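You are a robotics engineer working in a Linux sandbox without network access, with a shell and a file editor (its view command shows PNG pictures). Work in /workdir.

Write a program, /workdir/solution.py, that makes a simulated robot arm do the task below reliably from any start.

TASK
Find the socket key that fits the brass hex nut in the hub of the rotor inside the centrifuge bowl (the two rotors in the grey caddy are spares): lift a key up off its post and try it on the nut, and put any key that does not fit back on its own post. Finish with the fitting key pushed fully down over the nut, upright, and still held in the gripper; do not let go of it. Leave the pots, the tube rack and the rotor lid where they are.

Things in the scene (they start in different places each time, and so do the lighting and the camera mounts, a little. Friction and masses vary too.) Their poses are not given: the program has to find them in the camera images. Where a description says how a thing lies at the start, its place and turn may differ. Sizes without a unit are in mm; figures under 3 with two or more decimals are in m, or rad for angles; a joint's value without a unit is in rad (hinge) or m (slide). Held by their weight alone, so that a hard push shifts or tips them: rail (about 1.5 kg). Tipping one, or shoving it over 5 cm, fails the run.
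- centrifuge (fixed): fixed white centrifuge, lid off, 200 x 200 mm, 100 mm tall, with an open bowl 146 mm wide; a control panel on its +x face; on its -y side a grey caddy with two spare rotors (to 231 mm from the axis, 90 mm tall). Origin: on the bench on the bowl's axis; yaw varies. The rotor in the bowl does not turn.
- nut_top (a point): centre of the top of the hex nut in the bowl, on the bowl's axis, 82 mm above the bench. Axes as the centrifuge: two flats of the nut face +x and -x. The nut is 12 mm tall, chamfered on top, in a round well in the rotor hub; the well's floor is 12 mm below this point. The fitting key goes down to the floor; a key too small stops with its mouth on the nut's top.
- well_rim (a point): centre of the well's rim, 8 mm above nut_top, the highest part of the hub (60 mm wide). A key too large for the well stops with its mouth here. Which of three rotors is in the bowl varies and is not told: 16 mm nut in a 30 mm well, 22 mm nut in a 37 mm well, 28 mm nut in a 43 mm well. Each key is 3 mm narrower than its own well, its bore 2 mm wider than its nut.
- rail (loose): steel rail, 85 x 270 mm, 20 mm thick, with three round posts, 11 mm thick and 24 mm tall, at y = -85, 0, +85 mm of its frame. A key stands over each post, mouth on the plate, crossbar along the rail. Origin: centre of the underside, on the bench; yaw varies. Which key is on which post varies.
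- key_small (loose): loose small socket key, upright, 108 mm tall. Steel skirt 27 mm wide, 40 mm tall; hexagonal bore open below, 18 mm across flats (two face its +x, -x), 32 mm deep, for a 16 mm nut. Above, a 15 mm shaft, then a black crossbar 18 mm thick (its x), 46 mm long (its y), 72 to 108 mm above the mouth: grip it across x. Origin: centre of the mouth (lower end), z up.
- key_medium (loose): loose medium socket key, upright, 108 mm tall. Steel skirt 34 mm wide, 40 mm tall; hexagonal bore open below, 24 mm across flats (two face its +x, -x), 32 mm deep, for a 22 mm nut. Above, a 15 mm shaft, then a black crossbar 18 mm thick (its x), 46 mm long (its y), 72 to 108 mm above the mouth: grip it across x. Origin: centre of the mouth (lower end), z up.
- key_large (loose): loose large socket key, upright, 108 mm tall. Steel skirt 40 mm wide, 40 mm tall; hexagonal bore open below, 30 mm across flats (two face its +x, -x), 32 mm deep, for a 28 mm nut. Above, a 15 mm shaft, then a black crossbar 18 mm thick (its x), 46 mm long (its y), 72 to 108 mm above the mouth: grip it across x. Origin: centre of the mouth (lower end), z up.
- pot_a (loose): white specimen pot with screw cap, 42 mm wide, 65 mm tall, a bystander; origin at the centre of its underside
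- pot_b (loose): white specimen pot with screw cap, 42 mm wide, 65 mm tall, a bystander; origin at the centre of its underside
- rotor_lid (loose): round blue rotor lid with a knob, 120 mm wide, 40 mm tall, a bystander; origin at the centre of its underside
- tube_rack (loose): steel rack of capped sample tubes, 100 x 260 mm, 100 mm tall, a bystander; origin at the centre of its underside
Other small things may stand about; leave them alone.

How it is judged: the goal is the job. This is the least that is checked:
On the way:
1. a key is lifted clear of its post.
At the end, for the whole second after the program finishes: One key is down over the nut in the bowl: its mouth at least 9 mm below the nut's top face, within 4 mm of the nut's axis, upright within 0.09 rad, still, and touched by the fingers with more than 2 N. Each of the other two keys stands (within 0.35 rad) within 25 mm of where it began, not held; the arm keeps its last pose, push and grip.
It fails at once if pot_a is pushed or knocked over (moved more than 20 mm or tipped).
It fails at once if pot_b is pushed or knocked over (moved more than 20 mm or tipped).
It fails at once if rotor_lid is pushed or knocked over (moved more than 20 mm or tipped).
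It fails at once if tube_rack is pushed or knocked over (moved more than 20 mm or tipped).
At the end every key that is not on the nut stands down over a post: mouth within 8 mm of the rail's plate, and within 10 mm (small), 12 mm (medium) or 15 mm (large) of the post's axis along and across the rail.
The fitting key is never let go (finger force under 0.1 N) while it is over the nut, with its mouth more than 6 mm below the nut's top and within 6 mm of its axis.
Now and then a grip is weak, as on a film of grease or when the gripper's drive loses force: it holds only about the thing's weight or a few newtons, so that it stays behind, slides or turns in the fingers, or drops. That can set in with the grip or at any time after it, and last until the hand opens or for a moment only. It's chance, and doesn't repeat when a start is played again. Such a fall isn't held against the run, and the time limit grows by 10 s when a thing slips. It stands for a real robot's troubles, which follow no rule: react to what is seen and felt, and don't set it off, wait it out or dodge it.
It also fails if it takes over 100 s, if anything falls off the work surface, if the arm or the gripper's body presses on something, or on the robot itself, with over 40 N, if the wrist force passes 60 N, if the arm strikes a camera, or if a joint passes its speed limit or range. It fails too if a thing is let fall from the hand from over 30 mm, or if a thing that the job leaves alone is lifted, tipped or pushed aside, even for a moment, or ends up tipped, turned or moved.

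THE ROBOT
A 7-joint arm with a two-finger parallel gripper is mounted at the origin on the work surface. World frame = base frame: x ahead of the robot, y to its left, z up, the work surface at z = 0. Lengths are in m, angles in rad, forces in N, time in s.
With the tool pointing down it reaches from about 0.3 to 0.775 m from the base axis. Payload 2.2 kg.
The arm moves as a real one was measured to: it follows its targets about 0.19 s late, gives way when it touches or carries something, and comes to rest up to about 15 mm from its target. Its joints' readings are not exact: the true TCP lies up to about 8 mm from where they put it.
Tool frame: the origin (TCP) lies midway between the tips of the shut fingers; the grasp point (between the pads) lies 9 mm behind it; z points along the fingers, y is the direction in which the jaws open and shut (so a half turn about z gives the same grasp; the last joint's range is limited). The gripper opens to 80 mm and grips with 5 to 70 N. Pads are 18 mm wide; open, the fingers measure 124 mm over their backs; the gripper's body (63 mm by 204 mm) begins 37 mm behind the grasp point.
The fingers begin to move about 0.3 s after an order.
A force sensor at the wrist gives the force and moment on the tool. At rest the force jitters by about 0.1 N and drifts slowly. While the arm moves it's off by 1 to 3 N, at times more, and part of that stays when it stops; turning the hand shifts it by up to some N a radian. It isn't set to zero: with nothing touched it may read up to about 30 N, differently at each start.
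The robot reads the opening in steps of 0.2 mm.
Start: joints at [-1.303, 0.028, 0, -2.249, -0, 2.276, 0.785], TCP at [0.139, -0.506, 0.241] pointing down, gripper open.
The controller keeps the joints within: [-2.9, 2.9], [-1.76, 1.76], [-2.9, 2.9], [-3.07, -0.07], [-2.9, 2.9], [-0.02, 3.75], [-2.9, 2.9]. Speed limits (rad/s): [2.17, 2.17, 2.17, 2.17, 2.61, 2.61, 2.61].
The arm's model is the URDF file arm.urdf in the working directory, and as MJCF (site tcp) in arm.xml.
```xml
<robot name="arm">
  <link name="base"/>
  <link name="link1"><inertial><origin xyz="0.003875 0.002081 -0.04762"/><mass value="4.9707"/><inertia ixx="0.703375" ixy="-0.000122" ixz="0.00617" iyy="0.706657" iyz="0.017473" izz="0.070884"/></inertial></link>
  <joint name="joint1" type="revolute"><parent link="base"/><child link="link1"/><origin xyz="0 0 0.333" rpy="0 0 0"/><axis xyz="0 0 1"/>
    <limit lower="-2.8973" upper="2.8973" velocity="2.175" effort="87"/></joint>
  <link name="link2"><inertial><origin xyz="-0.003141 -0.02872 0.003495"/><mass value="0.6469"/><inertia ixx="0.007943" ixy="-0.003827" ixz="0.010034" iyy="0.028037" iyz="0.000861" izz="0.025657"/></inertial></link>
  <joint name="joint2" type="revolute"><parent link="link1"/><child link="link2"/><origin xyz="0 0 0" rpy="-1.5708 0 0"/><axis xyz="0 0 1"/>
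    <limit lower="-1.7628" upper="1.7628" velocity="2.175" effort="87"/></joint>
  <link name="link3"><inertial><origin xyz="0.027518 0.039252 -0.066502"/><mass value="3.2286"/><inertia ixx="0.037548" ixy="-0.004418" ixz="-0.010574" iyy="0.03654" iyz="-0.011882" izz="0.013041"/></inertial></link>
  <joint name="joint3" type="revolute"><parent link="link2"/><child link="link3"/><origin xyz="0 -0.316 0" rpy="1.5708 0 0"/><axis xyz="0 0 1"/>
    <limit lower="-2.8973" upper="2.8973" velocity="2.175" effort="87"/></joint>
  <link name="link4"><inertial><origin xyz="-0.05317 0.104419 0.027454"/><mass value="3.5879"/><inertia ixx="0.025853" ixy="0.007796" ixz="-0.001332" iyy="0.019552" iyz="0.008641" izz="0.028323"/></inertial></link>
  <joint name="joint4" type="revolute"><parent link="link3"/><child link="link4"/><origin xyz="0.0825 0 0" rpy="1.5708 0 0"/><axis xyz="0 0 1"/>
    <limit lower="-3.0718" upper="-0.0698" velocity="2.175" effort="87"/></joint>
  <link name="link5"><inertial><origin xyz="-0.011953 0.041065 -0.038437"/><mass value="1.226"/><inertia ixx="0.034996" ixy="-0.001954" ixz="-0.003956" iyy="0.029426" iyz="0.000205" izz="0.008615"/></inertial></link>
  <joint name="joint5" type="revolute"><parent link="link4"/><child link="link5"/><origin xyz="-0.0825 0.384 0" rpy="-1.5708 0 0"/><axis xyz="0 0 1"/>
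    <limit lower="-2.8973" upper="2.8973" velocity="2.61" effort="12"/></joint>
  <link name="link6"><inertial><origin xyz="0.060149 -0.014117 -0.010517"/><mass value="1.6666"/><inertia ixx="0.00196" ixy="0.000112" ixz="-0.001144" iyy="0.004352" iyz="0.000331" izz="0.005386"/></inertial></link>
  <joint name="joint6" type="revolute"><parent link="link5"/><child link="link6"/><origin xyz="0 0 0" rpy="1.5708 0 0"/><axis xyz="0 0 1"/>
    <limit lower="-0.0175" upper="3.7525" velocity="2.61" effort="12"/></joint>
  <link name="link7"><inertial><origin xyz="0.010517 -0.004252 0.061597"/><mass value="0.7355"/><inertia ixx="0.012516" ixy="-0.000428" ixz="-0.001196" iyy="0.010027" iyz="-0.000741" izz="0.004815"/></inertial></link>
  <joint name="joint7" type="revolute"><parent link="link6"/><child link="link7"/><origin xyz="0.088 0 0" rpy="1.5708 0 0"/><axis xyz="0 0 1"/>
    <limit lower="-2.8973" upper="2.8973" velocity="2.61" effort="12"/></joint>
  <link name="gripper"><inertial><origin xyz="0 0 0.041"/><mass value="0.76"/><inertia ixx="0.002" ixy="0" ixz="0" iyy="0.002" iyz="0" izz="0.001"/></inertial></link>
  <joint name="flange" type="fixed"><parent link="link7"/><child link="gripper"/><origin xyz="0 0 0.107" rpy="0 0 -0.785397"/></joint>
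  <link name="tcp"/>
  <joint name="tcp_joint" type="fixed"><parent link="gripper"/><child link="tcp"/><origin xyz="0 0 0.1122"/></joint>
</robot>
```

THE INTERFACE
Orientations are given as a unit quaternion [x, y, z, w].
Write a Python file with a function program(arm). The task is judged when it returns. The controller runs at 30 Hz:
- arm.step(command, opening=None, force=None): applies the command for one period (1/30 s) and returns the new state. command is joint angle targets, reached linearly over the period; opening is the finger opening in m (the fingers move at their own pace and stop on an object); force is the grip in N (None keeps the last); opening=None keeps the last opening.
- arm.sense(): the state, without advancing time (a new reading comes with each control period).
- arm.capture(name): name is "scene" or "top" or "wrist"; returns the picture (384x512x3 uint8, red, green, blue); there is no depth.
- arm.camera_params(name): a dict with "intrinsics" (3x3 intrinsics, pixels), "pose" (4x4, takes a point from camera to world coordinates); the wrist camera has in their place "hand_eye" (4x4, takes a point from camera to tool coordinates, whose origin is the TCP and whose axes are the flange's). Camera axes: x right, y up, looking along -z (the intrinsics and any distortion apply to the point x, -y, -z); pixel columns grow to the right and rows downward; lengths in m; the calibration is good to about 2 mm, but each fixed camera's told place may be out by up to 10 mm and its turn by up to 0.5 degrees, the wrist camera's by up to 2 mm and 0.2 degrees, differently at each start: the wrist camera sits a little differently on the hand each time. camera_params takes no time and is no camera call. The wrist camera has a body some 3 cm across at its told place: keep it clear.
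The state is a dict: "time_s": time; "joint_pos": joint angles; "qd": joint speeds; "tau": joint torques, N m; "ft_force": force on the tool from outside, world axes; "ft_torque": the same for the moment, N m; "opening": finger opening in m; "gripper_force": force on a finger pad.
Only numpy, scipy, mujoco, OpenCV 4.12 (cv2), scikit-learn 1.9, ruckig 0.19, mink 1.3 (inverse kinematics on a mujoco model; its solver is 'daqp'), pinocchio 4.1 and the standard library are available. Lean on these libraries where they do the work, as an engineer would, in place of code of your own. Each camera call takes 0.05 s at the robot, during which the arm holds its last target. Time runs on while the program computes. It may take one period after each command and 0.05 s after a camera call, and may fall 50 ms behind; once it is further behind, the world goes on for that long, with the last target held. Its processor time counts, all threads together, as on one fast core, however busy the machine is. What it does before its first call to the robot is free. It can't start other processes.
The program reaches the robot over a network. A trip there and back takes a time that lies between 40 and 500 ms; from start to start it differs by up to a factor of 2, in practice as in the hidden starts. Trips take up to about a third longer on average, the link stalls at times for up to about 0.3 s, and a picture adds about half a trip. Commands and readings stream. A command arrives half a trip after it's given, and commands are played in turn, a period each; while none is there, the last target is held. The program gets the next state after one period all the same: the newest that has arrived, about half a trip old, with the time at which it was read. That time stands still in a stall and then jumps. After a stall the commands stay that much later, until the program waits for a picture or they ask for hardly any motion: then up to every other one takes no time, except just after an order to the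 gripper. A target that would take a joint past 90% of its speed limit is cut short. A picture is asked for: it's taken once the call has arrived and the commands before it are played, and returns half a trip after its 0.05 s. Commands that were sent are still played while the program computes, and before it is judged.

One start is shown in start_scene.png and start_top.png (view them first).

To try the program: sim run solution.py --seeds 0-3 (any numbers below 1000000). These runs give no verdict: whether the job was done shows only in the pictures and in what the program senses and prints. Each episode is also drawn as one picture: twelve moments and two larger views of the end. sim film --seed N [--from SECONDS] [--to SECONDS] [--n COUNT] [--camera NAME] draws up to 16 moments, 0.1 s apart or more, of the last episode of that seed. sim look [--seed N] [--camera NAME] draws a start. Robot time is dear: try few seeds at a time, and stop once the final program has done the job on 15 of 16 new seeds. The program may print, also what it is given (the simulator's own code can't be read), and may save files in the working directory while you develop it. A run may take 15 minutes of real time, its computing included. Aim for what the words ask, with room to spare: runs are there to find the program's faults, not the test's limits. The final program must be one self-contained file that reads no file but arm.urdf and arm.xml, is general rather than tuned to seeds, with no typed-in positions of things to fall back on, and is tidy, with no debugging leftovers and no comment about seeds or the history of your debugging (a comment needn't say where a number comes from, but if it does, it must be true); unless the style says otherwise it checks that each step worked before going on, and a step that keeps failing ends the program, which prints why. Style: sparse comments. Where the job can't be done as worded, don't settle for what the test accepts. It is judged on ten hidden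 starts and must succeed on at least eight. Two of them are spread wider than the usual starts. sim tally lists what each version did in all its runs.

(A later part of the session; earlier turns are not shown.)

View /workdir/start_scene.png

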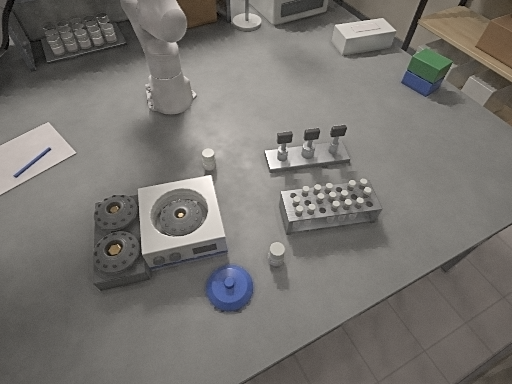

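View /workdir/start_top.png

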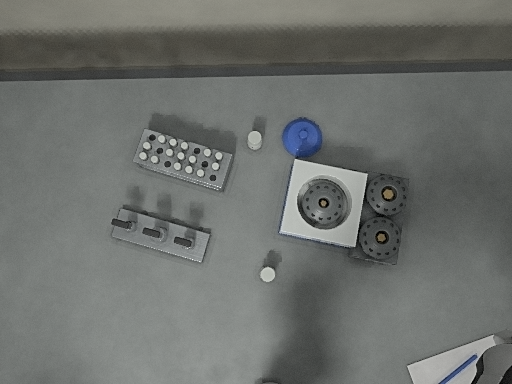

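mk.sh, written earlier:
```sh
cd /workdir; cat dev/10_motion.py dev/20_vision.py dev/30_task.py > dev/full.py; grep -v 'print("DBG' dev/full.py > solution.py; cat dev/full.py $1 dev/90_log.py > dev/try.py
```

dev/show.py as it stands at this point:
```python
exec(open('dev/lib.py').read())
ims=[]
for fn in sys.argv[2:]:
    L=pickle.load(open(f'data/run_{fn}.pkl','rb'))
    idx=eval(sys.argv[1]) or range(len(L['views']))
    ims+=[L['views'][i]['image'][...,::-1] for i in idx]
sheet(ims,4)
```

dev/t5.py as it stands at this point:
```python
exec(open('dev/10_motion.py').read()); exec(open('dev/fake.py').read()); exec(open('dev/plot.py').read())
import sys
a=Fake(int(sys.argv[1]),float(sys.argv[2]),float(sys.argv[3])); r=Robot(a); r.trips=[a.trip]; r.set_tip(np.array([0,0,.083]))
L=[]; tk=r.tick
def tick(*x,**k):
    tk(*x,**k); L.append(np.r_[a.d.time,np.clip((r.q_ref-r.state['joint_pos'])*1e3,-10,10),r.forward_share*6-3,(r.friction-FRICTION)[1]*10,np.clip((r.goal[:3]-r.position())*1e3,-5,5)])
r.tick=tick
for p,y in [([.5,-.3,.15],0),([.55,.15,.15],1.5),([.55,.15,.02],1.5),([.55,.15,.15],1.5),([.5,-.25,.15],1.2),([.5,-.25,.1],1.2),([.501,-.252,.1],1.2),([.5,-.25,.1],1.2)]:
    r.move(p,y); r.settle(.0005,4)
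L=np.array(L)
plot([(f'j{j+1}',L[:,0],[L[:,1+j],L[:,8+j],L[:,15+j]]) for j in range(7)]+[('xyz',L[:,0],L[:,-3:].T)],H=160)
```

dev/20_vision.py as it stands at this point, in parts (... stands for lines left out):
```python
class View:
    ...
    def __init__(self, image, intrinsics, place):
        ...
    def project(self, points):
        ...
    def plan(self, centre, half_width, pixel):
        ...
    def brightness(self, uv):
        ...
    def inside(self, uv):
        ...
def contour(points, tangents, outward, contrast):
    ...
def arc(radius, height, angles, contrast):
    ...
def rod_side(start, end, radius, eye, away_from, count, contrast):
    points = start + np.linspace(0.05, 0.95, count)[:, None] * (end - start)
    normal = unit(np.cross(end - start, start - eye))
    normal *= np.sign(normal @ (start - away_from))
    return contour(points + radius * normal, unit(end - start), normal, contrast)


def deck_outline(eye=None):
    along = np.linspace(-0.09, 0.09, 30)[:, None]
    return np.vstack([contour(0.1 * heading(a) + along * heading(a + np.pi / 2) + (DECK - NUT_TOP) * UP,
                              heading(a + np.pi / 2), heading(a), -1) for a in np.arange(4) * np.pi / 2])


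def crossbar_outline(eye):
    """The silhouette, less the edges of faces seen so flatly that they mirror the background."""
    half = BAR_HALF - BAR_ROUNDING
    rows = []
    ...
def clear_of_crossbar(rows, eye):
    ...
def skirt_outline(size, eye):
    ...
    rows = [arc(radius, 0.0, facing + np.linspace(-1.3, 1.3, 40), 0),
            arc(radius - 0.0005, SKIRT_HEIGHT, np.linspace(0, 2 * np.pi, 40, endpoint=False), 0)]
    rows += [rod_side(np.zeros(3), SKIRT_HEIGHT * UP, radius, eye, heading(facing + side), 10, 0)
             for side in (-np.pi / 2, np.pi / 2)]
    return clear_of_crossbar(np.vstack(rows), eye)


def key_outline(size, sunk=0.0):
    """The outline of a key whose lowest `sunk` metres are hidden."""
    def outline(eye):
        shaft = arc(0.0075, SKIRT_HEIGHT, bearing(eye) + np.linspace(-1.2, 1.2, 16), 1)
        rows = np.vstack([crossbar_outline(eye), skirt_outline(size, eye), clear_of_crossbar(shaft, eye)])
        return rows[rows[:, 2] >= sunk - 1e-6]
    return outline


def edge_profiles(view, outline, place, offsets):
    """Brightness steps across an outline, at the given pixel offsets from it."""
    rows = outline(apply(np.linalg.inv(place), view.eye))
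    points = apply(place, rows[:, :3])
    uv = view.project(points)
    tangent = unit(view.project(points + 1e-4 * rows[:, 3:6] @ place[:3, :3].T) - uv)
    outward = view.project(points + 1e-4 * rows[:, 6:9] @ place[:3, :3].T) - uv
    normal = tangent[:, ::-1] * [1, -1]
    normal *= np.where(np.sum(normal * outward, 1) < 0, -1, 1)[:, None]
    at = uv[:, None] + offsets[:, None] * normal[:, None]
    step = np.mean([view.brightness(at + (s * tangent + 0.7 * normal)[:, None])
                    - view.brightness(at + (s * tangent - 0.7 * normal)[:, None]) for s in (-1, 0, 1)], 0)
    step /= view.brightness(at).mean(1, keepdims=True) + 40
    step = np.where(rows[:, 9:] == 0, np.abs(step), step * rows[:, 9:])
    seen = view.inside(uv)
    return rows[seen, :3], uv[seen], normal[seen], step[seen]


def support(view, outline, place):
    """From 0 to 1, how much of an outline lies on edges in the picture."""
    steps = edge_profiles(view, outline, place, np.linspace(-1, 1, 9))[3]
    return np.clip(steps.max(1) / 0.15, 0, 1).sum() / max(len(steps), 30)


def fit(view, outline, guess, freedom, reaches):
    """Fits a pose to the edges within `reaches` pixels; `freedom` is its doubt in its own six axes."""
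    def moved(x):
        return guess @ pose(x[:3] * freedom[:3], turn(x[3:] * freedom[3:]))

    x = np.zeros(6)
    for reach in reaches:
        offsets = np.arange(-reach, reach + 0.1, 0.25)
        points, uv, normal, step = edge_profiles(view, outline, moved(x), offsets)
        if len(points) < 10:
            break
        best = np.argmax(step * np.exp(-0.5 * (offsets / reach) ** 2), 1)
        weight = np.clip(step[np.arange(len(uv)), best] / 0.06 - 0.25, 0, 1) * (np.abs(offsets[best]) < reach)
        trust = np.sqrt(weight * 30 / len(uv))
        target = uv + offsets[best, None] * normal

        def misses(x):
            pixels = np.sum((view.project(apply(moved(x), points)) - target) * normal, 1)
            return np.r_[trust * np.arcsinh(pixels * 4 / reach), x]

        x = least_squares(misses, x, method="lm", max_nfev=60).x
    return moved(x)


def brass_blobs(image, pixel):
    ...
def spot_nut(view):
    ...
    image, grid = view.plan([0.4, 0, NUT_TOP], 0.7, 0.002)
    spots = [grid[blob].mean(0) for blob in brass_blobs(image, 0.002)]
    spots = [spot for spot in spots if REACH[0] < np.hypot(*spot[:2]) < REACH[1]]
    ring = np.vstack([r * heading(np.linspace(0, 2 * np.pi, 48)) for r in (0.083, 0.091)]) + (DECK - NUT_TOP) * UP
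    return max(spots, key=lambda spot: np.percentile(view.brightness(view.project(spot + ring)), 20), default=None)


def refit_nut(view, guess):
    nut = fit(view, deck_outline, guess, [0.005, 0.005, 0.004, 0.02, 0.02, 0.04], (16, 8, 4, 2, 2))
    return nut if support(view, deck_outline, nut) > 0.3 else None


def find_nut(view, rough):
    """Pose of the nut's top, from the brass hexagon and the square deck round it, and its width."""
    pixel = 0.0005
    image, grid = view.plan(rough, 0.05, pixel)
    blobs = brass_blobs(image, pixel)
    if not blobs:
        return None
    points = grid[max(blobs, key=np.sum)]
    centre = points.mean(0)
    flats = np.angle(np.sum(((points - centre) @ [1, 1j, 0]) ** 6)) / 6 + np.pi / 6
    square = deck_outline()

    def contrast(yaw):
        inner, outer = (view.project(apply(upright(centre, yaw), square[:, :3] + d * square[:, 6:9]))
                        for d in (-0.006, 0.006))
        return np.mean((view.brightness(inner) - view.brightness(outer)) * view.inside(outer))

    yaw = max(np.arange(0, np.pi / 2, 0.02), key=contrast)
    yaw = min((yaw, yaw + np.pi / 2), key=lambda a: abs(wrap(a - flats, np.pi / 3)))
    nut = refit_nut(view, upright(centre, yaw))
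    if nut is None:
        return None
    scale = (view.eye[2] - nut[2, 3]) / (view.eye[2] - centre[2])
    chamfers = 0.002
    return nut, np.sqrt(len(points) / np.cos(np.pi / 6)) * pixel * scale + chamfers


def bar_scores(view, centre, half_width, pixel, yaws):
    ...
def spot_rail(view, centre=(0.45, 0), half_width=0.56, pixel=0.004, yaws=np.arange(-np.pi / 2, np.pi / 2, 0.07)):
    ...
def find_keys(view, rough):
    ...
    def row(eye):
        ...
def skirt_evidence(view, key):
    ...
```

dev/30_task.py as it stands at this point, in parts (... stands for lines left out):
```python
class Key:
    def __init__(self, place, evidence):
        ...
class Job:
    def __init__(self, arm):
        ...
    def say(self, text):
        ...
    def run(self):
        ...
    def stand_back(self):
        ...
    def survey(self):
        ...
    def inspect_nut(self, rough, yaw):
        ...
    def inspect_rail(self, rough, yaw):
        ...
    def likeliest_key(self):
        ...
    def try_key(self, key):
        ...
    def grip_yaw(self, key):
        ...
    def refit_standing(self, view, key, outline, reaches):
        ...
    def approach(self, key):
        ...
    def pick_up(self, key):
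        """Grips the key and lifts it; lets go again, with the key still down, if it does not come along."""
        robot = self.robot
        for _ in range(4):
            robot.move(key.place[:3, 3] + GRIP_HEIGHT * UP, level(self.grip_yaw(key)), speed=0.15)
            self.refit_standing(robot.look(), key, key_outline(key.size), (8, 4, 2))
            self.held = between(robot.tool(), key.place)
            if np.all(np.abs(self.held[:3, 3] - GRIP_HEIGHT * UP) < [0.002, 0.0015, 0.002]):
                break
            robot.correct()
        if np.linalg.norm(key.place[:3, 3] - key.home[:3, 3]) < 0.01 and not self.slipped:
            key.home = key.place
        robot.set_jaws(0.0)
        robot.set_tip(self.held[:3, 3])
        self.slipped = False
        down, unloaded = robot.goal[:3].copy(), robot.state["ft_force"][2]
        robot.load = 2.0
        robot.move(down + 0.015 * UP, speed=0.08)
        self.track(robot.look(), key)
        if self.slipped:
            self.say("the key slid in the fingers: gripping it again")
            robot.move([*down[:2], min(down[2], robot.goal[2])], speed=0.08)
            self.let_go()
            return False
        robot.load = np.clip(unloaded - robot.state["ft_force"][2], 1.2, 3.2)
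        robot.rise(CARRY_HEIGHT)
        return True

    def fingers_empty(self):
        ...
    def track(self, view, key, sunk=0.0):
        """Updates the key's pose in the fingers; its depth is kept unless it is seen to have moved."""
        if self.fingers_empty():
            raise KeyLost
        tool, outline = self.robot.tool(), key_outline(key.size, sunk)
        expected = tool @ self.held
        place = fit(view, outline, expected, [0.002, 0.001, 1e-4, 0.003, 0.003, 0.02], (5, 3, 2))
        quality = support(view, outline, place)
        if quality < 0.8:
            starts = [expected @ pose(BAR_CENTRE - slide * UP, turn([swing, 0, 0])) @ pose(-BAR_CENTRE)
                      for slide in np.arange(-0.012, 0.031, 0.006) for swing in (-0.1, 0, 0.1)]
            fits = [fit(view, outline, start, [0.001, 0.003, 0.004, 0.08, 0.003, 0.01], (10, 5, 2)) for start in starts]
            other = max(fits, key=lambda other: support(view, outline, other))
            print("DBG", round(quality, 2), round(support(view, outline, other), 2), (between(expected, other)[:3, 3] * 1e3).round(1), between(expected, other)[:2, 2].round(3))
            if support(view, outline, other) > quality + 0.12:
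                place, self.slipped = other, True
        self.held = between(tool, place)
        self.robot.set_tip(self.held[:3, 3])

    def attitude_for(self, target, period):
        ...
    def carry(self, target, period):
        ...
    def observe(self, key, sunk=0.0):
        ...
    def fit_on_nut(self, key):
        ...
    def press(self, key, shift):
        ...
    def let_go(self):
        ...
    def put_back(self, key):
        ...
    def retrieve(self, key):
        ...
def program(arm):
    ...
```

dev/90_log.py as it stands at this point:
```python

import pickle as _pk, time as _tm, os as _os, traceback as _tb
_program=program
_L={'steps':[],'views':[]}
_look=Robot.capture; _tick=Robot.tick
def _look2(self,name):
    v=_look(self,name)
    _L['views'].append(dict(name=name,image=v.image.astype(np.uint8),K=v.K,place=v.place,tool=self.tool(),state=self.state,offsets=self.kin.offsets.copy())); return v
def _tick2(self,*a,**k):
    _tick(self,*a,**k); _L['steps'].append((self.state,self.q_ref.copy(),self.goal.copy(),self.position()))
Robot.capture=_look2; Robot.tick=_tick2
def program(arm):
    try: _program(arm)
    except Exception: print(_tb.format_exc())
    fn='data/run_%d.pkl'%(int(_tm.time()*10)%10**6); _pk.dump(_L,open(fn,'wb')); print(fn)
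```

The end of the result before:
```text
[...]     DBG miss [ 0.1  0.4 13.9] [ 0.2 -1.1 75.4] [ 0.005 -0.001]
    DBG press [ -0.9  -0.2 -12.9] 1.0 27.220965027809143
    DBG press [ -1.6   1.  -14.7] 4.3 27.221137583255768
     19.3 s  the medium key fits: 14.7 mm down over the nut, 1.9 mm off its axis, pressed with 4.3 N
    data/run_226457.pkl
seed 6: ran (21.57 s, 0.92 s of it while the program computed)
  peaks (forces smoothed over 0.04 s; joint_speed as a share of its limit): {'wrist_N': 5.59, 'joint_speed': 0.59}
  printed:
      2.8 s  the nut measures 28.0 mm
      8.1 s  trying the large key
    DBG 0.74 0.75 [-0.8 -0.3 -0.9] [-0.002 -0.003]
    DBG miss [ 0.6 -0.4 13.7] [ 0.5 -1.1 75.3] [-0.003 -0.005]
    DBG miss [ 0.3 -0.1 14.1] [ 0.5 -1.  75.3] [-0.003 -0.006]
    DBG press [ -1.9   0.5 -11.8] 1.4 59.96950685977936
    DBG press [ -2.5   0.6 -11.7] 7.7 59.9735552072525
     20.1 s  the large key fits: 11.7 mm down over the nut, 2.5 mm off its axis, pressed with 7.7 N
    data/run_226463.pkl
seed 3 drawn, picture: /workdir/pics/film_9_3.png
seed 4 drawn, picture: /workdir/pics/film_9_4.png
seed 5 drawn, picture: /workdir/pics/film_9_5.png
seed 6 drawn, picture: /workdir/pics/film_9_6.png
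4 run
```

```bash
cd /workdir; cat > dev/t12.py <<'E'
exec(open('dev/lib.py').read()); exec(open('dev/plot.py').read())
R0=np.array([[0,1,0],[1,0,0],[0,0,-1.]])
ims=[]
for fn,size in [(226705,2),(226559,0)]:
    vs,st=load(fn)
    i=[i for i,v in enumerate(vs) if v.state['opening']<.02][0]
    ol=key_outline(size)
    h=pose([0,0,.075],R0)
    for j in (i-1,i):
        v=vs[j]; k=v.tool@h
        k=fit(v,ol,k,[.002,.002,1e-4,.003,.003,.02],(8,4,2)); g=between(v.tool,k); print(g[:3,3]*1e3,g[:2,2],support(v,ol,k),v.tool[2,3])
        ims.append(draw(v,[(ol,k)],4,(235,175,125,165)))
sheet(ims,4,'m2.png')
vs,st=load(226457); t=np.array([s[0]['time_s'] for s in st])
plot([('F',t,np.array([s[0]['ft_force']-st[0][0]['ft_force'] for s in st]).T),('grip',t,[np.array([s[0]['gripper_force'] for s in st]),np.array([s[0]['opening']*1e3 for s in st])])],'m3.png',W=2000)
ims=[]
for fn in (226463,226457):
  vs,st=load(fn); nut=find_nut(vs[1],spot_nut(vs[0]))[0]
  nut=upright(vs[-1].tool[:3,3]*[1,1,0]+[0,0,.082],yaw_of(nut))
  for v in vs[-4:]:
    n=refit_nut(v,nut); print(n[:3,3]*1e3,n[:2,2],support(v,deck_outline,n)); ims.append(draw(v,[(deck_outline,n)],1)[:,:500])
sheet(ims,4,'m4.png')
cv2.imwrite('m.png',np.vstack([cv2.imread(f'm{i}.png') for i in (2,3,4)]))
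E
python dev/t12.py
```

View /workdir/m.png

```text
[-0.1485 -0.2803 74.9995] [0.0018 0.0039] 0.793747450530897 0.09516488909518336
[-0.1656 -1.653  75.0046] [-0.0012 -0.0015] 0.7646750653139602 0.10914749484981925
[ 0.9353  0.8522 75.023 ] [ 0.0002 -0.0038] 0.7662166857347841 0.09527788025501954
[ 0.6585 -0.5027 75.0201] [ 0.0018 -0.0035] 0.5958762275429476 0.11246187356382827
[ 471.943  -217.5128   82.1914] [0.0064 0.0013] 0.667433922024475
[ 471.8461 -217.5211   82.2022] [0.0047 0.0029] 0.6566462118579592
[ 470.4751 -217.1615   81.7909] [-0.0209 -0.0002] 0.6671621514290261
[ 470.5966 -217.172    81.7658] [-0.0179  0.0002] 0.6844779812277128
[ 488.7327 -111.4644   81.7578] [0.0001 0.0045] 0.7948304091530088
[ 488.7412 -111.4751   81.7372] [0.0007 0.004 ] 0.7962181471262334
[ 488.8071 -111.3969   81.7829] [0.0008 0.0041] 0.9741961158715285
[ 488.858 -111.376   81.693] [0.0025 0.004 ] 0.970807566658243
```

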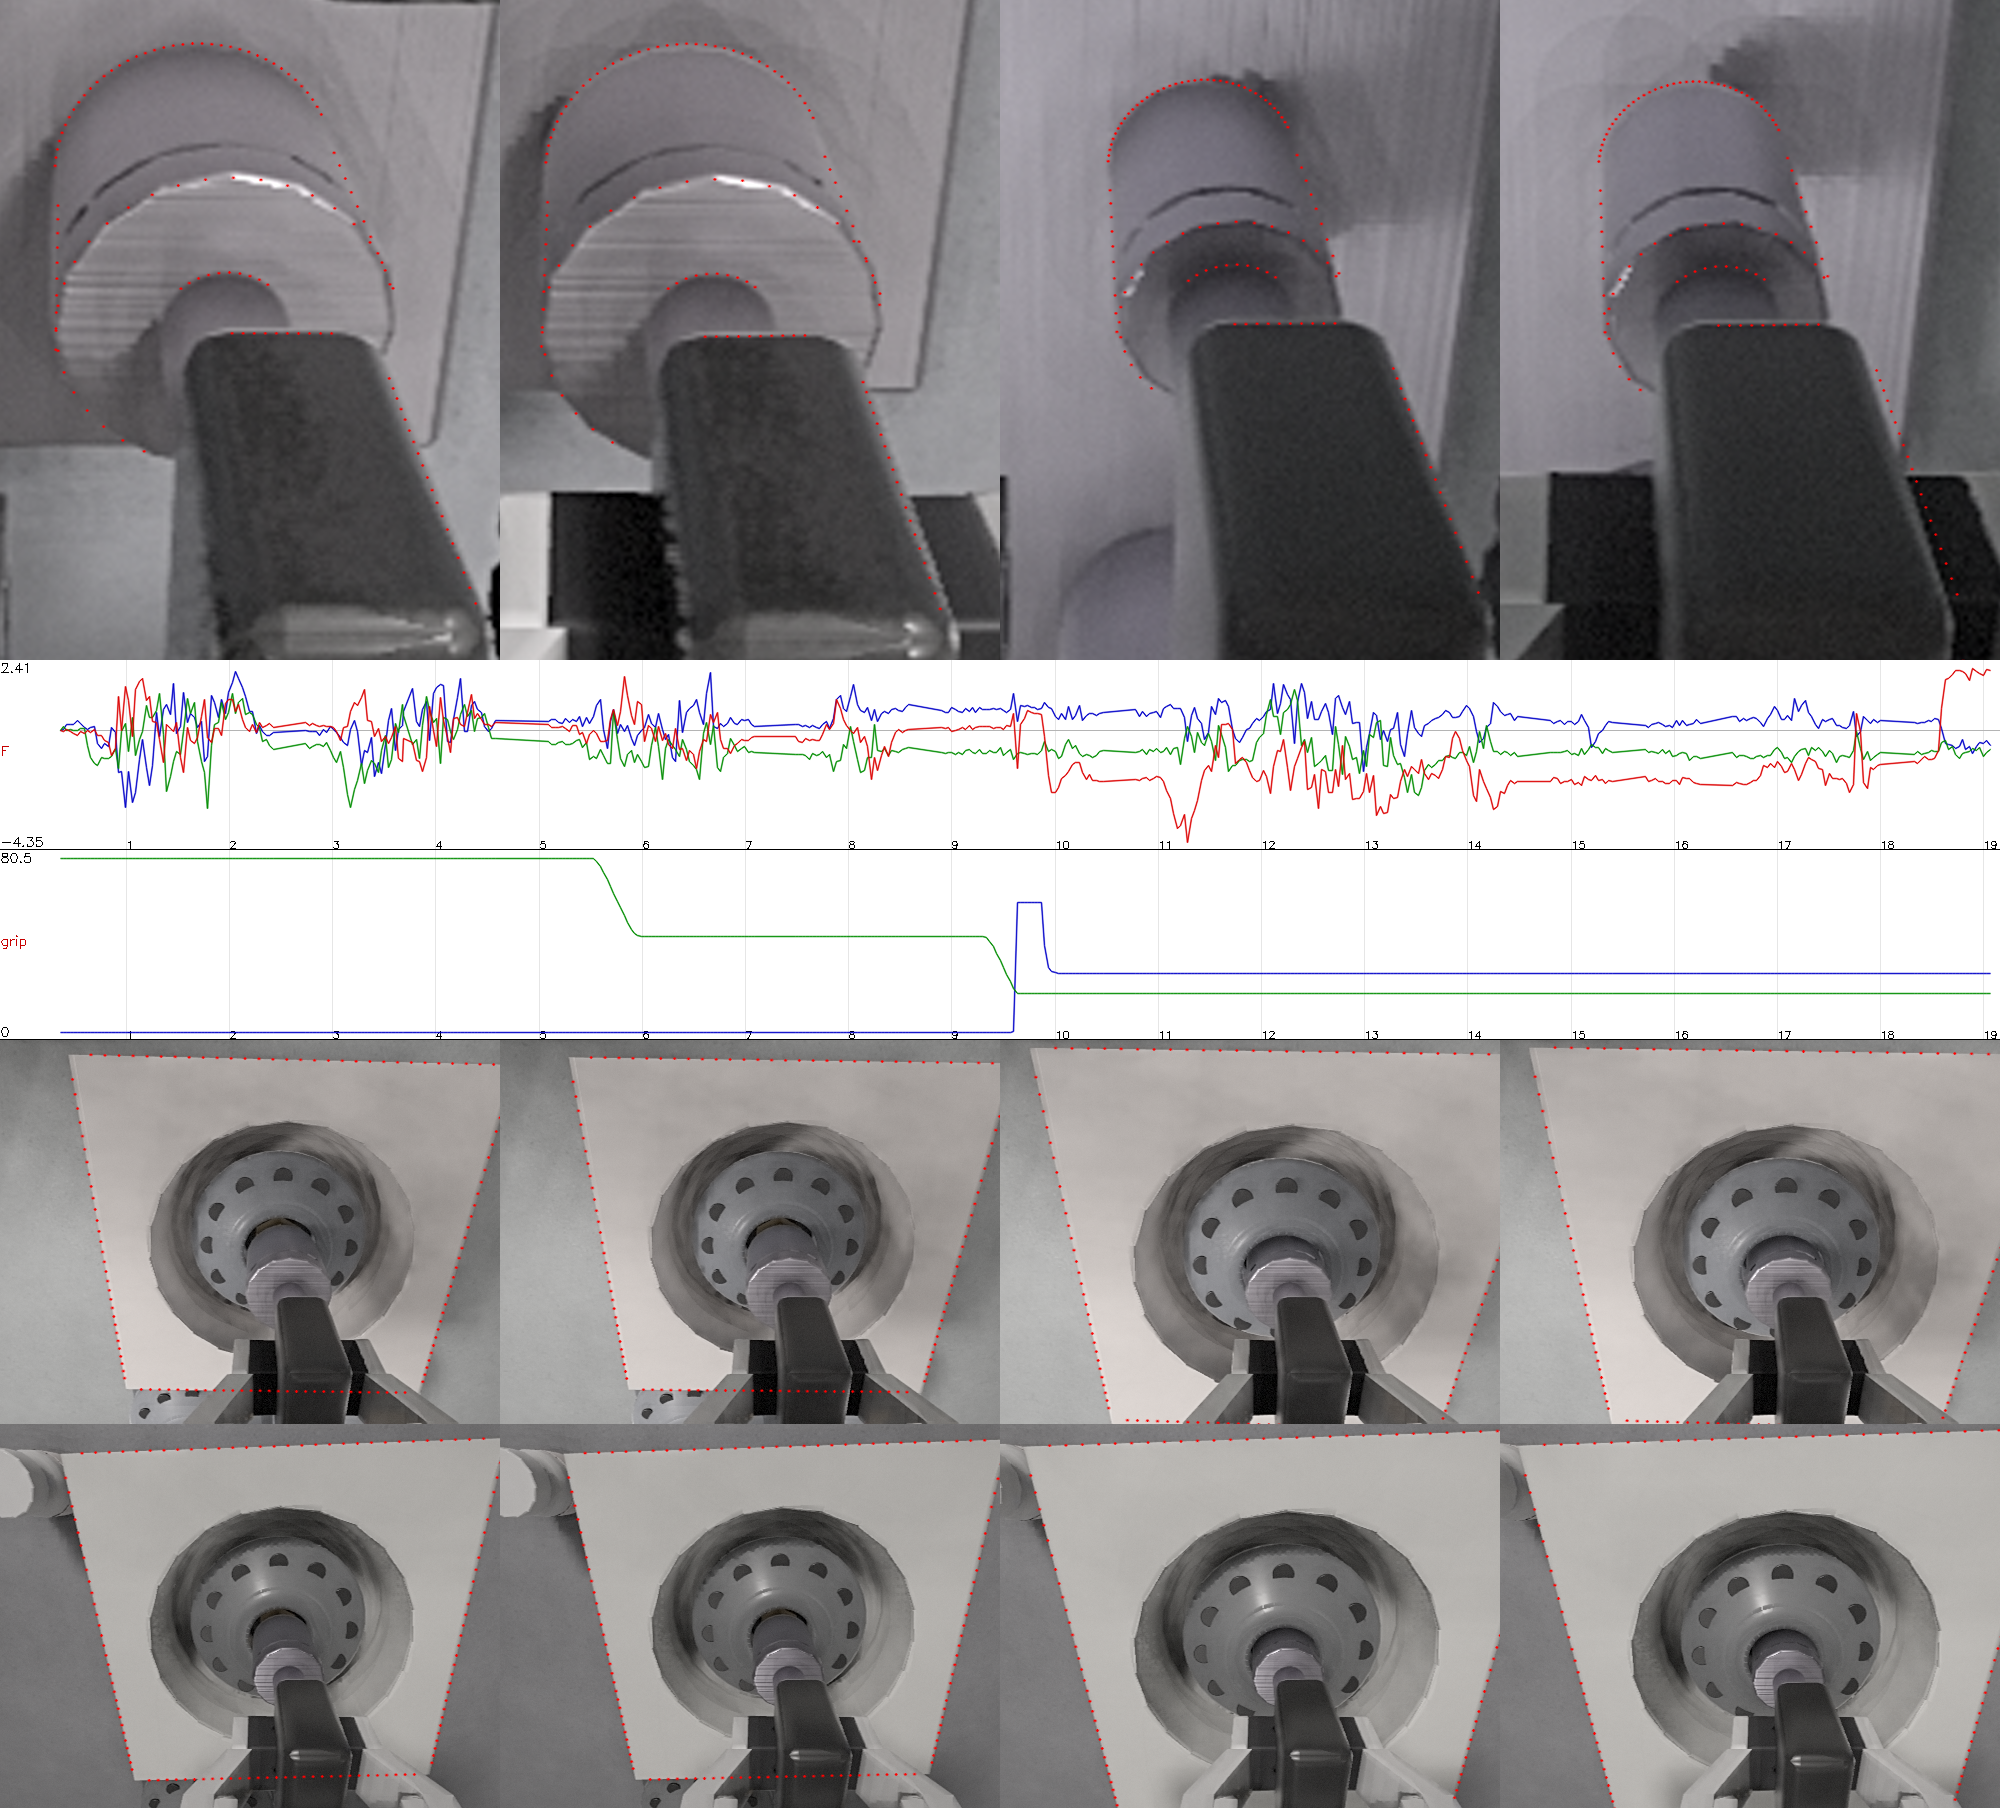

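```bash
cd /workdir; python - <<'E'
s=open('/workdir/dev/20_vision.py').read()
s=s.replace('''    return np.vstack([contour(0.1 * heading(a) + along * heading(a + np.pi / 2) + (DECK - NUT_TOP) * UP,
                              heading(a + np.pi / 2), heading(a), -1) for a in np.arange(4) * np.pi / 2])
''','''    return np.vstack([contour(0.1 * heading(a) + along * heading(a + np.pi / 2) + (DECK - NUT_TOP) * UP,
                              heading(a + np.pi / 2), heading(a), -1) for a in np.arange(4) * np.pi / 2])


def centrifuge_outline(eye):
    bowl = arc(0.0733, DECK - NUT_TOP, bearing(eye) + np.linspace(-2, 2, 70), 1)
    return np.vstack([deck_outline(), bowl])
''').replace("def deck_outline(eye=None)","def deck_outline()")
s=s.replace('''def refit_nut(view, guess):
    nut = fit(view, deck_outline, guess, [0.005, 0.005, 0.004, 0.02, 0.02, 0.04], (16, 8, 4, 2, 2))
    return nut if support(view, deck_outline, nut) > 0.3 else None''','''def refit_nut(view, guess, height_doubt=0.001, tilt_doubt=0.002):
    freedom = [0.005, 0.005, height_doubt, tilt_doubt, tilt_doubt, 0.04]
    nut = fit(view, centrifuge_outline, upright(guess[:3, 3], yaw_of(guess)), freedom, (16, 8, 4, 2, 2))
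    return nut if support(view, centrifuge_outline, nut) > 0.3 else None''')
s=s.replace("refit_nut(view, upright(centre, yaw))","refit_nut(view, upright(centre, yaw), 0.006, 0.03)")
s=s.replace('''def edge_profiles(''','''def held_outline(size, sunk):
    """A key's outline without what lies beside the finger pads or in the lowest `sunk` metres."""
    def outline(eye):
        rows = key_outline(size)(eye)
        beside_pads = (rows[:, 2] > SKIRT_HEIGHT) & (np.abs(rows[:, 3]) < 0.5)
        return rows[~beside_pads & (rows[:, 2] > sunk - 1e-6)]
    return outline


def edge_profiles(''')
s=s.replace('''def key_outline(size, sunk=0.0):
    """The outline of a key whose lowest `sunk` metres are hidden."""
''','''def key_outline(size):
''').replace('''        rows = np.vstack([crossbar_outline(eye), skirt_outline(size, eye), clear_of_crossbar(shaft, eye)])
        return rows[rows[:, 2] >= sunk - 1e-6]
''','''        return np.vstack([crossbar_outline(eye), skirt_outline(size, eye), clear_of_crossbar(shaft, eye)])
''')
s+='''def track_held(view, outline, expected):
    """Pose of the key in the fingers, and whether it has slid or swung away from `expected`."""
    def lower_edge(eye):
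        rows = outline(eye)
        return rows[rows[:, 2] > SKIRT_HEIGHT + 0.001]

    def quality(place):
        return 0.7 * support(view, outline, place) + 0.3 * support(view, lower_edge, place)

    def shift(place):
        marks = np.array([[0, 0, 0], [0, 0, SKIRT_HEIGHT], BAR_CENTRE])
        return np.abs(view.project(apply(place, marks)) - view.project(apply(expected, marks)))[:, 1].max()

    unmoved = fit(view, outline, expected, [0.002, 3e-4, 1e-4, 0.002, 0.002, 0.02], (8, 4, 2))
    if quality(unmoved) > 0.6 and shift(unmoved) < 1.5:
        return unmoved, False
    pads = pose(BAR_CENTRE)
    starts = [expected @ pads @ pose(-slide * UP, turn([swing, 0, 0])) @ np.linalg.inv(pads)
              for slide in np.arange(-0.012, 0.031, 0.006) for swing in (-0.1, 0, 0.1)]
    moved = max((fit(view, outline, start @ pads, [0.002, 5e-4, 0.005, 0.08, 0.002, 0.01], (10, 5, 2))
                 for start in starts), key=quality)
    if quality(moved) > quality(unmoved) - 0.05 and shift(moved) > 2.5:
        return moved, True
    return unmoved, False


'''
s=s.replace('''    pads = pose(BAR_CENTRE)
    starts = [expected @ pads @ pose(-slide * UP, turn([swing, 0, 0])) @ np.linalg.inv(pads)
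''','''    starts = [expected @ pose(BAR_CENTRE - slide * UP, turn([swing, 0, 0])) @ pose(-BAR_CENTRE)
''').replace("fit(view, outline, start @ pads, [0.002, 5e-4, 0.005, 0.08, 0.002, 0.01], (10, 5, 2))","fit(view, outline, start, [0.002, 5e-4, 0.005, 0.08, 0.002, 0.01], (10, 5, 2), BAR_CENTRE)")
s=s.replace("def fit(view, outline, guess, freedom, reaches):","def fit(view, outline, guess, freedom, reaches, pivot=np.zeros(3)):").replace("return guess @ pose(x[:3] * freedom[:3], turn(x[3:] * freedom[3:]))","return guess @ pose(pivot + x[:3] * freedom[:3], turn(x[3:] * freedom[3:])) @ pose(-pivot)")
s=s.replace("/ max(len(steps), 30)","/ max(len(steps), 10)")
open('/workdir/dev/20_vision.py','w').write(s)
s=open('/workdir/dev/30_task.py').read()
a=s.index("        tool, outline = self.robot.tool()"); b=s.index("        self.held = between(tool, place)")
s=s[:a]+'''        tool = self.robot.tool()
        place, moved = track_held(view, held_outline(key.size, sunk), tool @ self.held)
        if moved:
            self.slipped = True
            change = between(tool @ self.held, place)
            self.say(f"the key moved in the fingers: {change[2, 3] * 1000:+.0f} mm, {change[1, 2]:+.2f} rad")
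'''+s[b:]
s=s.replace('''        if self.slipped:
            self.say("the key slid in the fingers: gripping it again")''','''        if self.slipped or robot.state["gripper_force"] < 0.7 * GRIP_FORCE:
            self.say("the grip is weak: setting the key down to grip it again")''')
open('/workdir/dev/30_task.py','w').write(s)
E
cat > dev/t13.py <<'E'
exec(open('dev/lib.py').read())
R0=np.array([[0,1,0],[1,0,0],[0,0,-1.]])
for fn,size in [(226705,2),(226559,0),(226457,1),(226463,2),(223368,1),(223388,0),(223343,2)]:
    vs,st=load(fn); print(fn)
    nut=find_nut(vs[1],spot_nut(vs[0]))[0]; nut=upright(vs[-1].tool[:3,3]*[1,1,0]+[0,0,.082],yaw_of(nut))
    h=None
    for i,v in enumerate(vs):
        if v.state['opening']>.02: h=None; continue
        if h is None:
            u=vs[i-1]; h=between(u.tool,fit(u,key_outline(size),u.tool@pose([0,0,u.tool[2,3]-.02],R0),[.004,.004,1e-4,.001,.001,.05],(8,4,2)))
        over=np.linalg.norm(v.tool[:2,3]-nut[:2,3])<.02
        ol=held_outline(size,.025 if over and v.tool[2,3]<.16 else 0); t=time.process_time()
        k,m=track_held(v,ol,v.tool@h); t=time.process_time()-t; h=between(v.tool,k); ex=''
        if over:
            nut=refit_nut(v,nut); ex=f'{(nut[:3,3]*1e3).round(1)} {nut[:2,2].round(3)} {support(v,centrifuge_outline,nut):.2f} rel {(between(nut,k)[:3,3]*1e3).round(1)}'
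        print('  ',i,m,(h[:3,3]*1e3).round(1),h[:2,2].round(3),round(support(v,ol,k),2),round(t,2),ex)
E
python dev/t13.py
```

```text
226705
   5 False [-0.2 -1.6 75.1] [-0.001  0.001] 0.71 0.06 
   8 False [-0.3 -1.7 75.4] [-0.001  0.001] 0.7 0.03 
   11 False [-0.4 -1.6 75.6] [-0.001  0.001] 0.7 0.03 
   14 False [-0.3 -1.6 76. ] [-0.001  0.001] 0.69 0.03 
   15 False [-0.2 -1.8 76. ] [-0.001  0.002] 0.89 0.03 [ 545.1 -193.7   82.1] [0.001 0.   ] 0.81 rel [ 0.5  1.2 15.9]
   16 False [-0.2 -1.9 76. ] [-0.002  0.002] 0.88 0.03 [ 545.2 -193.7   82. ] [0.001 0.   ] 0.81 rel [-0.4  0.6 15.5]
   17 False [-0.2 -1.8 76. ] [-0.002  0.002] 0.88 0.03 [ 545.2 -193.7   82.1] [0.001 0.   ] 0.81 rel [ 0.6 -0.1 14.5]
   18 False [-0.2 -1.7 76. ] [-0.002  0.002] 0.91 0.02 [ 545.2 -193.8   82. ] [ 0.001 -0.   ] 0.88 rel [  0.7  -0.1 -11.5]
   19 False [-0.3 -1.8 76. ] [-0.002  0.002] 0.9 0.02 [ 545.2 -193.7   81.9] [ 0.001 -0.   ] 0.88 rel [  1.1  -0.4 -11.6]
226559
   5 False [ 0.6 -0.4 75.3] [ 0.001 -0.002] 0.66 0.03 
   8 False [ 0.3 -0.7 75.3] [ 0.    -0.001] 0.64 0.03 
   9 False [ 0.4 -0.8 75.3] [-0.    -0.002] 0.78 0.03 [563.8 -83.2  82.1] [-0.     0.001] 0.85 rel [-0.7 -0.3 13.7]
   10 False [ 0.5 -1.2 75.3] [-0.    -0.002] 0.81 0.03 [563.9 -83.   82.1] [-0.001  0.002] 0.84 rel [ -0.8   1.3 -12.3]
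   11 False [ 0.5 -1.2 75.3] [-0.001 -0.002] 0.82 0.02 [563.8 -83.   82. ] [-0.001  0.002] 0.84 rel [ -1.    1.3 -12.4]
226457
   5 False [ 0.2 -1.1 75.4] [0.003 0.   ] 0.81 0.07 
   6 False [ 0.2 -1.1 75.4] [0.004 0.001] 0.87 0.02 [ 488.9 -111.4   81.8] [0.001 0.002] 0.86 rel [-2.4  3.1 12.4]
   7 False [ 0.2 -1.  75.4] [0.004 0.001] 0.88 0.02 [ 488.8 -111.4   81.8] [0.    0.002] 0.85 rel [-0.9 -0.1 13.2]
   8 False [ 0.2 -1.  75.4] [0.005 0.001] 0.87 0.02 [ 488.8 -111.4   81.7] [0.    0.001] 0.86 rel [-0.1 -0.3 13.9]
   9 False [ 0.1 -0.6 75.5] [0.005 0.001] 0.91 0.03 [ 488.8 -111.3   81.7] [-0.001  0.002] 0.96 rel [ -1.   -0.1 -12.9]
   10 True [-1.1 -0.7 75. ] [0.01 0.  ] 0.93 0.58 [ 488.7 -111.3   81.6] [-0.001  0.002] 0.95 rel [ -1.5   1.3 -14.3]
226463
   5 False [ 0.3 -1.5 75.3] [-0.001  0.   ] 0.68 0.1 
   6 False [ 0.4 -1.1 75.3] [-0.001 -0.   ] 0.78 0.04 [ 471.8 -217.4   82.2] [0.001 0.001] 0.72 rel [-0.8  0.4 13.7]
   7 False [ 0.4 -1.1 75.3] [-0.002 -0.001] 0.78 0.02 [ 471.8 -217.5   82.3] [0.001 0.001] 0.71 rel [-0.3  0.2 14.1]
   8 False [ 0.5 -1.3 75.2] [-0.002 -0.001] 0.83 0.02 [ 471.7 -217.3   82.3] [0.001 0.   ] 0.74 rel [ -0.6   0.5 -12.1]
   9 False [ 0.5 -1.3 75.2] [-0.002 -0.001] 0.8 0.02 [ 471.6 -217.3   82.1] [0. 0.] 0.74 rel [ -0.8   0.6 -12.1]
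223368
   5 False [ 1.9 -0.7 75.4] [0.003 0.   ] 0.86 0.08 
   6 False [ 1.7 -0.7 75.4] [ 0.006 -0.   ] 0.87 0.02 
   7 False [ 1.8 -0.7 75.4] [ 0.006 -0.   ] 0.83 0.02 [ 502.8 -305.2   82.5] [0.001 0.002] 0.91 rel [ 1.5 -3.7 67.9]
   8 False [ 1.8 -0.6 75.4] [0.006 0.   ] 0.87 0.02 [ 503.1 -304.8   82.4] [0.002 0.002] 0.85 rel [ 0.3 -1.  19. ]
   9 False [ 1.9 -0.6 75.4] [0.006 0.001] 0.87 0.02 [ 503.1 -304.7   82.4] [0.002 0.002] 0.83 rel [-0.1 -1.3 16.3]
   10 False [ 1.8 -0.4 75.4] [0.007 0.   ] 0.94 0.04 [ 503.3 -304.5   82.4] [0.001 0.001] 0.91 rel [ -1.   -0.1 -12.5]
223388
   5 False [ 2.4 -2.2 73.9] [ 0.003 -0.001] 0.72 0.04 
   6 False [ 2.3 -2.3 74. ] [ 0.005 -0.002] 0.89 0.04 
   7 False [ 2.4 -2.1 74. ] [ 0.004 -0.003] 0.71 0.04 [ 466.4 -278.    82.4] [0.001 0.002] 0.87 rel [ 3.1  5.7 65.7]
   8 False [ 2.4 -2.1 74. ] [ 0.004 -0.003] 0.81 0.04 [ 466.6 -277.5   82.3] [0.001 0.002] 0.85 rel [-0.1  0.6 16.5]
   9 False [ 2.4 -2.2 74. ] [ 0.004 -0.003] 0.81 0.03 [ 466.7 -277.5   82.3] [0.001 0.002] 0.84 rel [-0.   0.2 13.4]
   10 False [ 2.6 -1.5 74. ] [ 0.004 -0.003] 0.84 0.04 [ 466.7 -277.    82.3] [0.001 0.001] 0.93 rel [  1.2  -0.7 -12.7]
223343
   5 False [ 3.3 -1.  74.3] [0.    0.001] 0.67 0.05 
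   6 False [ 3.4 -0.8 74.3] [0.    0.001] 0.77 0.02 
   7 False [ 3.4 -1.1 74.3] [0.001 0.001] 0.83 0.03 [ 420.2 -287.1   82.1] [0.    0.001] 0.93 rel [ 0.9 -4.  66.9]
   8 False [ 3.5 -1.1 74.3] [0.    0.001] 0.88 0.03 [ 420.3 -287.1   82.1] [0.001 0.001] 0.87 rel [ 0.2 -1.5 18.2]
   9 False [ 3.6 -1.1 74.2] [-0.     0.001] 0.88 0.04 [ 420.3 -287.1   82.1] [0.001 0.001] 0.87 rel [ 0.1 -1.4 17. ]
   10 False [ 3.5 -1.1 74.3] [-0.     0.001] 0.97 0.03 [ 420.3 -287.    82.2] [0. 0.] 0.96 rel [ -0.   -1.  -12.3]
```

```bash
cd /workdir; sed -i 's/\[0.002, 5e-4, 0.005, 0.08/[0.002, 2e-4, 0.005, 0.08/' dev/20_vision.py; sh dev/mk.sh; sim run dev/try.py --seeds 7-14
```

```text
seed 7: ran (21.37 s, 0.41 s of it while the program computed)
  peaks (forces smoothed over 0.04 s; joint_speed as a share of its limit): {'wrist_N': 4.43, 'joint_speed': 0.55}
  printed:
      2.7 s  the nut measures 27.8 mm
      8.0 s  trying the large key
    DBG miss [ 2.1  0.2 14.8] [ 0.6 -2.4 75.3] [-0.001  0.002]
    DBG miss [-0.2  0.1 15. ] [ 0.7 -2.5 75.3] [-0.002  0.002]
    DBG press [ -0.9   0.3 -11.9] 1.3 59.99121844768524
    DBG press [ -1.1   0.4 -11.9] 6.1 60.01092195510864
     19.9 s  the large key fits: 11.9 mm down over the nut, 1.2 mm off its axis, pressed with 6.1 N
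    data/run_227741.pkl
seed 8: ran (20.21 s, 0.51 s of it while the program computed)
  peaks (forces smoothed over 0.04 s; joint_speed as a share of its limit): {'wrist_N': 4.3, 'joint_speed': 0.54}
  printed:
      2.5 s  the nut measures 27.9 mm
      7.2 s  trying the large key
    DBG miss [-0.2  1.9 11.4] [ 0.5 -2.1 75.1] [-0.001  0.   ]
    DBG miss [ 0.1  0.7 11.9] [ 0.5 -2.  75.1] [-0.001 -0.   ]
    DBG miss [-0.6  1.  11.9] [ 0.6 -2.  75.1] [-0.001 -0.001]
    DBG miss [ 0.4  0.4 12.8] [ 0.6 -2.  75.1] [-0.001 -0.002]
    DBG press [  1.1  -0.2 -11.9] 3.5 59.924102425575256
     18.8 s  the large key fits: 11.9 mm down over the nut, 1.1 mm off its axis, pressed with 3.5 N
    data/run_227742.pkl
seed 9: ran (19.52 s, 0.37 s of it while the program computed)
  peaks (forces smoothed over 0.04 s; joint_speed as a share of its limit): {'wrist_N': 5.68, 'joint_speed': 0.49}
  printed:
      2.6 s  the nut measures 15.3 mm
      7.3 s  trying the small key
    DBG miss [ 1.1 -0.3 13.6] [ 0.3 -0.1 75.3] [-0.001 -0.   ]
    DBG miss [ 0.2 -0.1 14.6] [ 0.3 -0.2 75.3] [-0.001 -0.   ]
    DBG press [  1.1  -0.4 -12.2] 0.9 59.88032877445221
    DBG press [  1.5  -0.6 -12.3] 7.2 59.86804246902466
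     18.1 s  the small key fits: 12.3 mm down over the nut, 1.6 mm off its axis, pressed with 7.2 N
    data/run_227733.pkl
seed 10: ran (20.85 s, 0.41 s of it while the program computed)
  peaks (forces smoothed over 0.04 s; joint_speed as a share of its limit): {'wrist_N': 4.38, 'joint_speed': 0.48}
  printed:
      2.8 s  the nut measures 28.5 mm
      7.5 s  trying the large key
    DBG miss [-0.9  2.2 11.4] [-0.4 -2.8 75.3] [-0.    -0.001]
    DBG miss [-1.1  0.6 11.9] [-0.4 -2.9 75.3] [-0.001 -0.002]
    DBG miss [ 0.   0.1 13.4] [-0.3 -2.9 75.3] [-0.002 -0.002]
    DBG press [  0.2  -0.1 -11.5] 1.2 59.943053126335144
    DBG press [  0.2  -0.  -11.7] 5.7 59.94102895259857
     19.4 s  the large key fits: 11.7 mm down over the nut, 0.2 mm off its axis, pressed with 5.7 N
    data/run_227741.pkl
seed 11: ran (20.18 s, 0.42 s of it while the program computed)
  peaks (forces smoothed over 0.04 s; joint_speed as a share of its limit): {'wrist_N': 6.11, 'joint_speed': 0.53}
  printed:
      2.4 s  the nut measures 21.7 mm
      7.3 s  trying the medium key
    DBG miss [-1.3  1.  14. ] [-0.6 -0.7 75.4] [ 0.004 -0.   ]
    DBG miss [-0.1  0.1 14.2] [-0.6 -0.7 75.4] [ 0.005 -0.001]
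    DBG press [ -0.9   0.1 -11.6] 0.9 59.96927082538605
    DBG press [ -1.4   0.3 -11.6] 6.5 59.97947037220001
     18.7 s  the medium key fits: 11.6 mm down over the nut, 1.4 mm off its axis, pressed with 6.5 N
    data/run_227957.pkl
seed 12: ran (20.97 s, 0.48 s of it while the program computed)
  peaks (forces smoothed over 0.04 s; joint_speed as a share of its limit): {'wrist_N': 4.5, 'joint_speed': 0.54}
  printed:
      2.8 s  the nut measures 15.9 mm
      7.6 s  trying the small key
    DBG miss [ 1.4 -2.4 13.9] [ 0.  -0.5 75.3] [ 0.003 -0.   ]
    DBG miss [-0.1 -1.2 13.9] [-0.  -0.7 75.3] [0.004 0.   ]
    DBG miss [-0.1 -0.5 14. ] [-0.  -0.7 75.3] [0.004 0.001]
    DBG press [ -0.8   0.8 -12. ] 1.2 59.586573243141174
    DBG press [ -0.9   0.9 -12.1] 6.0 59.536120891571045
     19.5 s  the small key fits: 12.1 mm down over the nut, 1.3 mm off its axis, pressed with 6.0 N
    data/run_227991.pkl
seed 13: ran (24.92 s, 0.52 s of it while the program computed)
  peaks (forces smoothed over 0.04 s; joint_speed as a share of its limit): {'wrist_N': 4.21, 'joint_speed': 0.54}
  printed:
      8.3 s  the nut measures 16.5 mm
     12.8 s  trying the small key
    DBG miss [-0.2 -1.1 15.8] [-0.4 -0.1 75.2] [ 0.001 -0.001]
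    DBG miss [-0.5 -0.1 15.1] [-0.5 -0.2 75.2] [ 0.001 -0.001]
    DBG press [ -0.6  -0.1 -11.6] 1.2 59.90947902202606
    DBG press [ -1.   -0.1 -11.7] 5.3 59.90302562713623
     23.5 s  the small key fits: 11.7 mm down over the nut, 1.0 mm off its axis, pressed with 5.3 N
    data/run_228024.pkl
seed 14: ran (23.42 s, 0.36 s of it while the program computed)
  peaks (forces smoothed over 0.04 s; joint_speed as a share of its limit): {'wrist_N': 4.44, 'joint_speed': 0.5}
  printed:
      3.0 s  the nut measures 29.4 mm
      7.8 s  trying the large key
    DBG miss [-0.5 -0.5 14.2] [ 0.3 -1.5 75.2] [-0.     0.001]
    DBG miss [ 1.1 -0.8 14.4] [ 0.4 -1.6 75.2] [-0.     0.001]
    DBG miss [ 1.1 -0.5 14.3] [ 0.4 -1.5 75.2] [-0.  0.]
    DBG miss [ 0.8 -0.3 15.1] [ 0.4 -1.6 75.2] [-0.  0.]
    DBG miss [ 0.1 -0.1 14.1] [ 0.4 -1.5 75.2] [-0.  0.]
    DBG press [  0.1  -0.3 -12.3] 1.1 59.99942421913147
    DBG press [  1.   -0.7 -12.3] 6.2 60.01595377922058
     22.0 s  the large key fits: 12.3 mm down over the nut, 1.2 mm off its axis, pressed with 6.2 N
    data/run_228024.pkl
seed 7 drawn, picture: /workdir/pics/film_17_7.png
seed 8 drawn, picture: /workdir/pics/film_17_8.png
seed 9 drawn, picture: /workdir/pics/film_17_9.png
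seed 10 drawn, picture: /workdir/pics/film_17_10.png
seed 11 drawn, picture: /workdir/pics/film_17_11.png
seed 12 drawn, picture: /workdir/pics/film_17_12.png
seed 13 drawn, picture: /workdir/pics/film_17_13.png
seed 14 drawn, picture: /workdir/pics/film_17_14.png
8 run
```

```bash
cd /workdir; sed -i "s/(int(_tm.time()\*10)%10\*\*6)/(int.from_bytes(_os.urandom(4))%900000+100000)/" dev/90_log.py; python dev/show.py "[0,1,2,3]" 228024; python - <<'E'
exec(open('dev/lib.py').read())
vs,_=load(228024); print([(v.name,v.t) for v in vs])
E
```

View /workdir/m.png

```text
[('top', 0.175), ('wrist', 2.9917), ('scene', 5.6333), ('wrist', 8.2833), ('wrist', 10.425), ('wrist', 12.825), ('wrist', 14.25), ('wrist', 16.0583), ('wrist', 19.8), ('wrist', 20.6083), ('wrist', 22.3583), ('wrist', 23.4917)]
```

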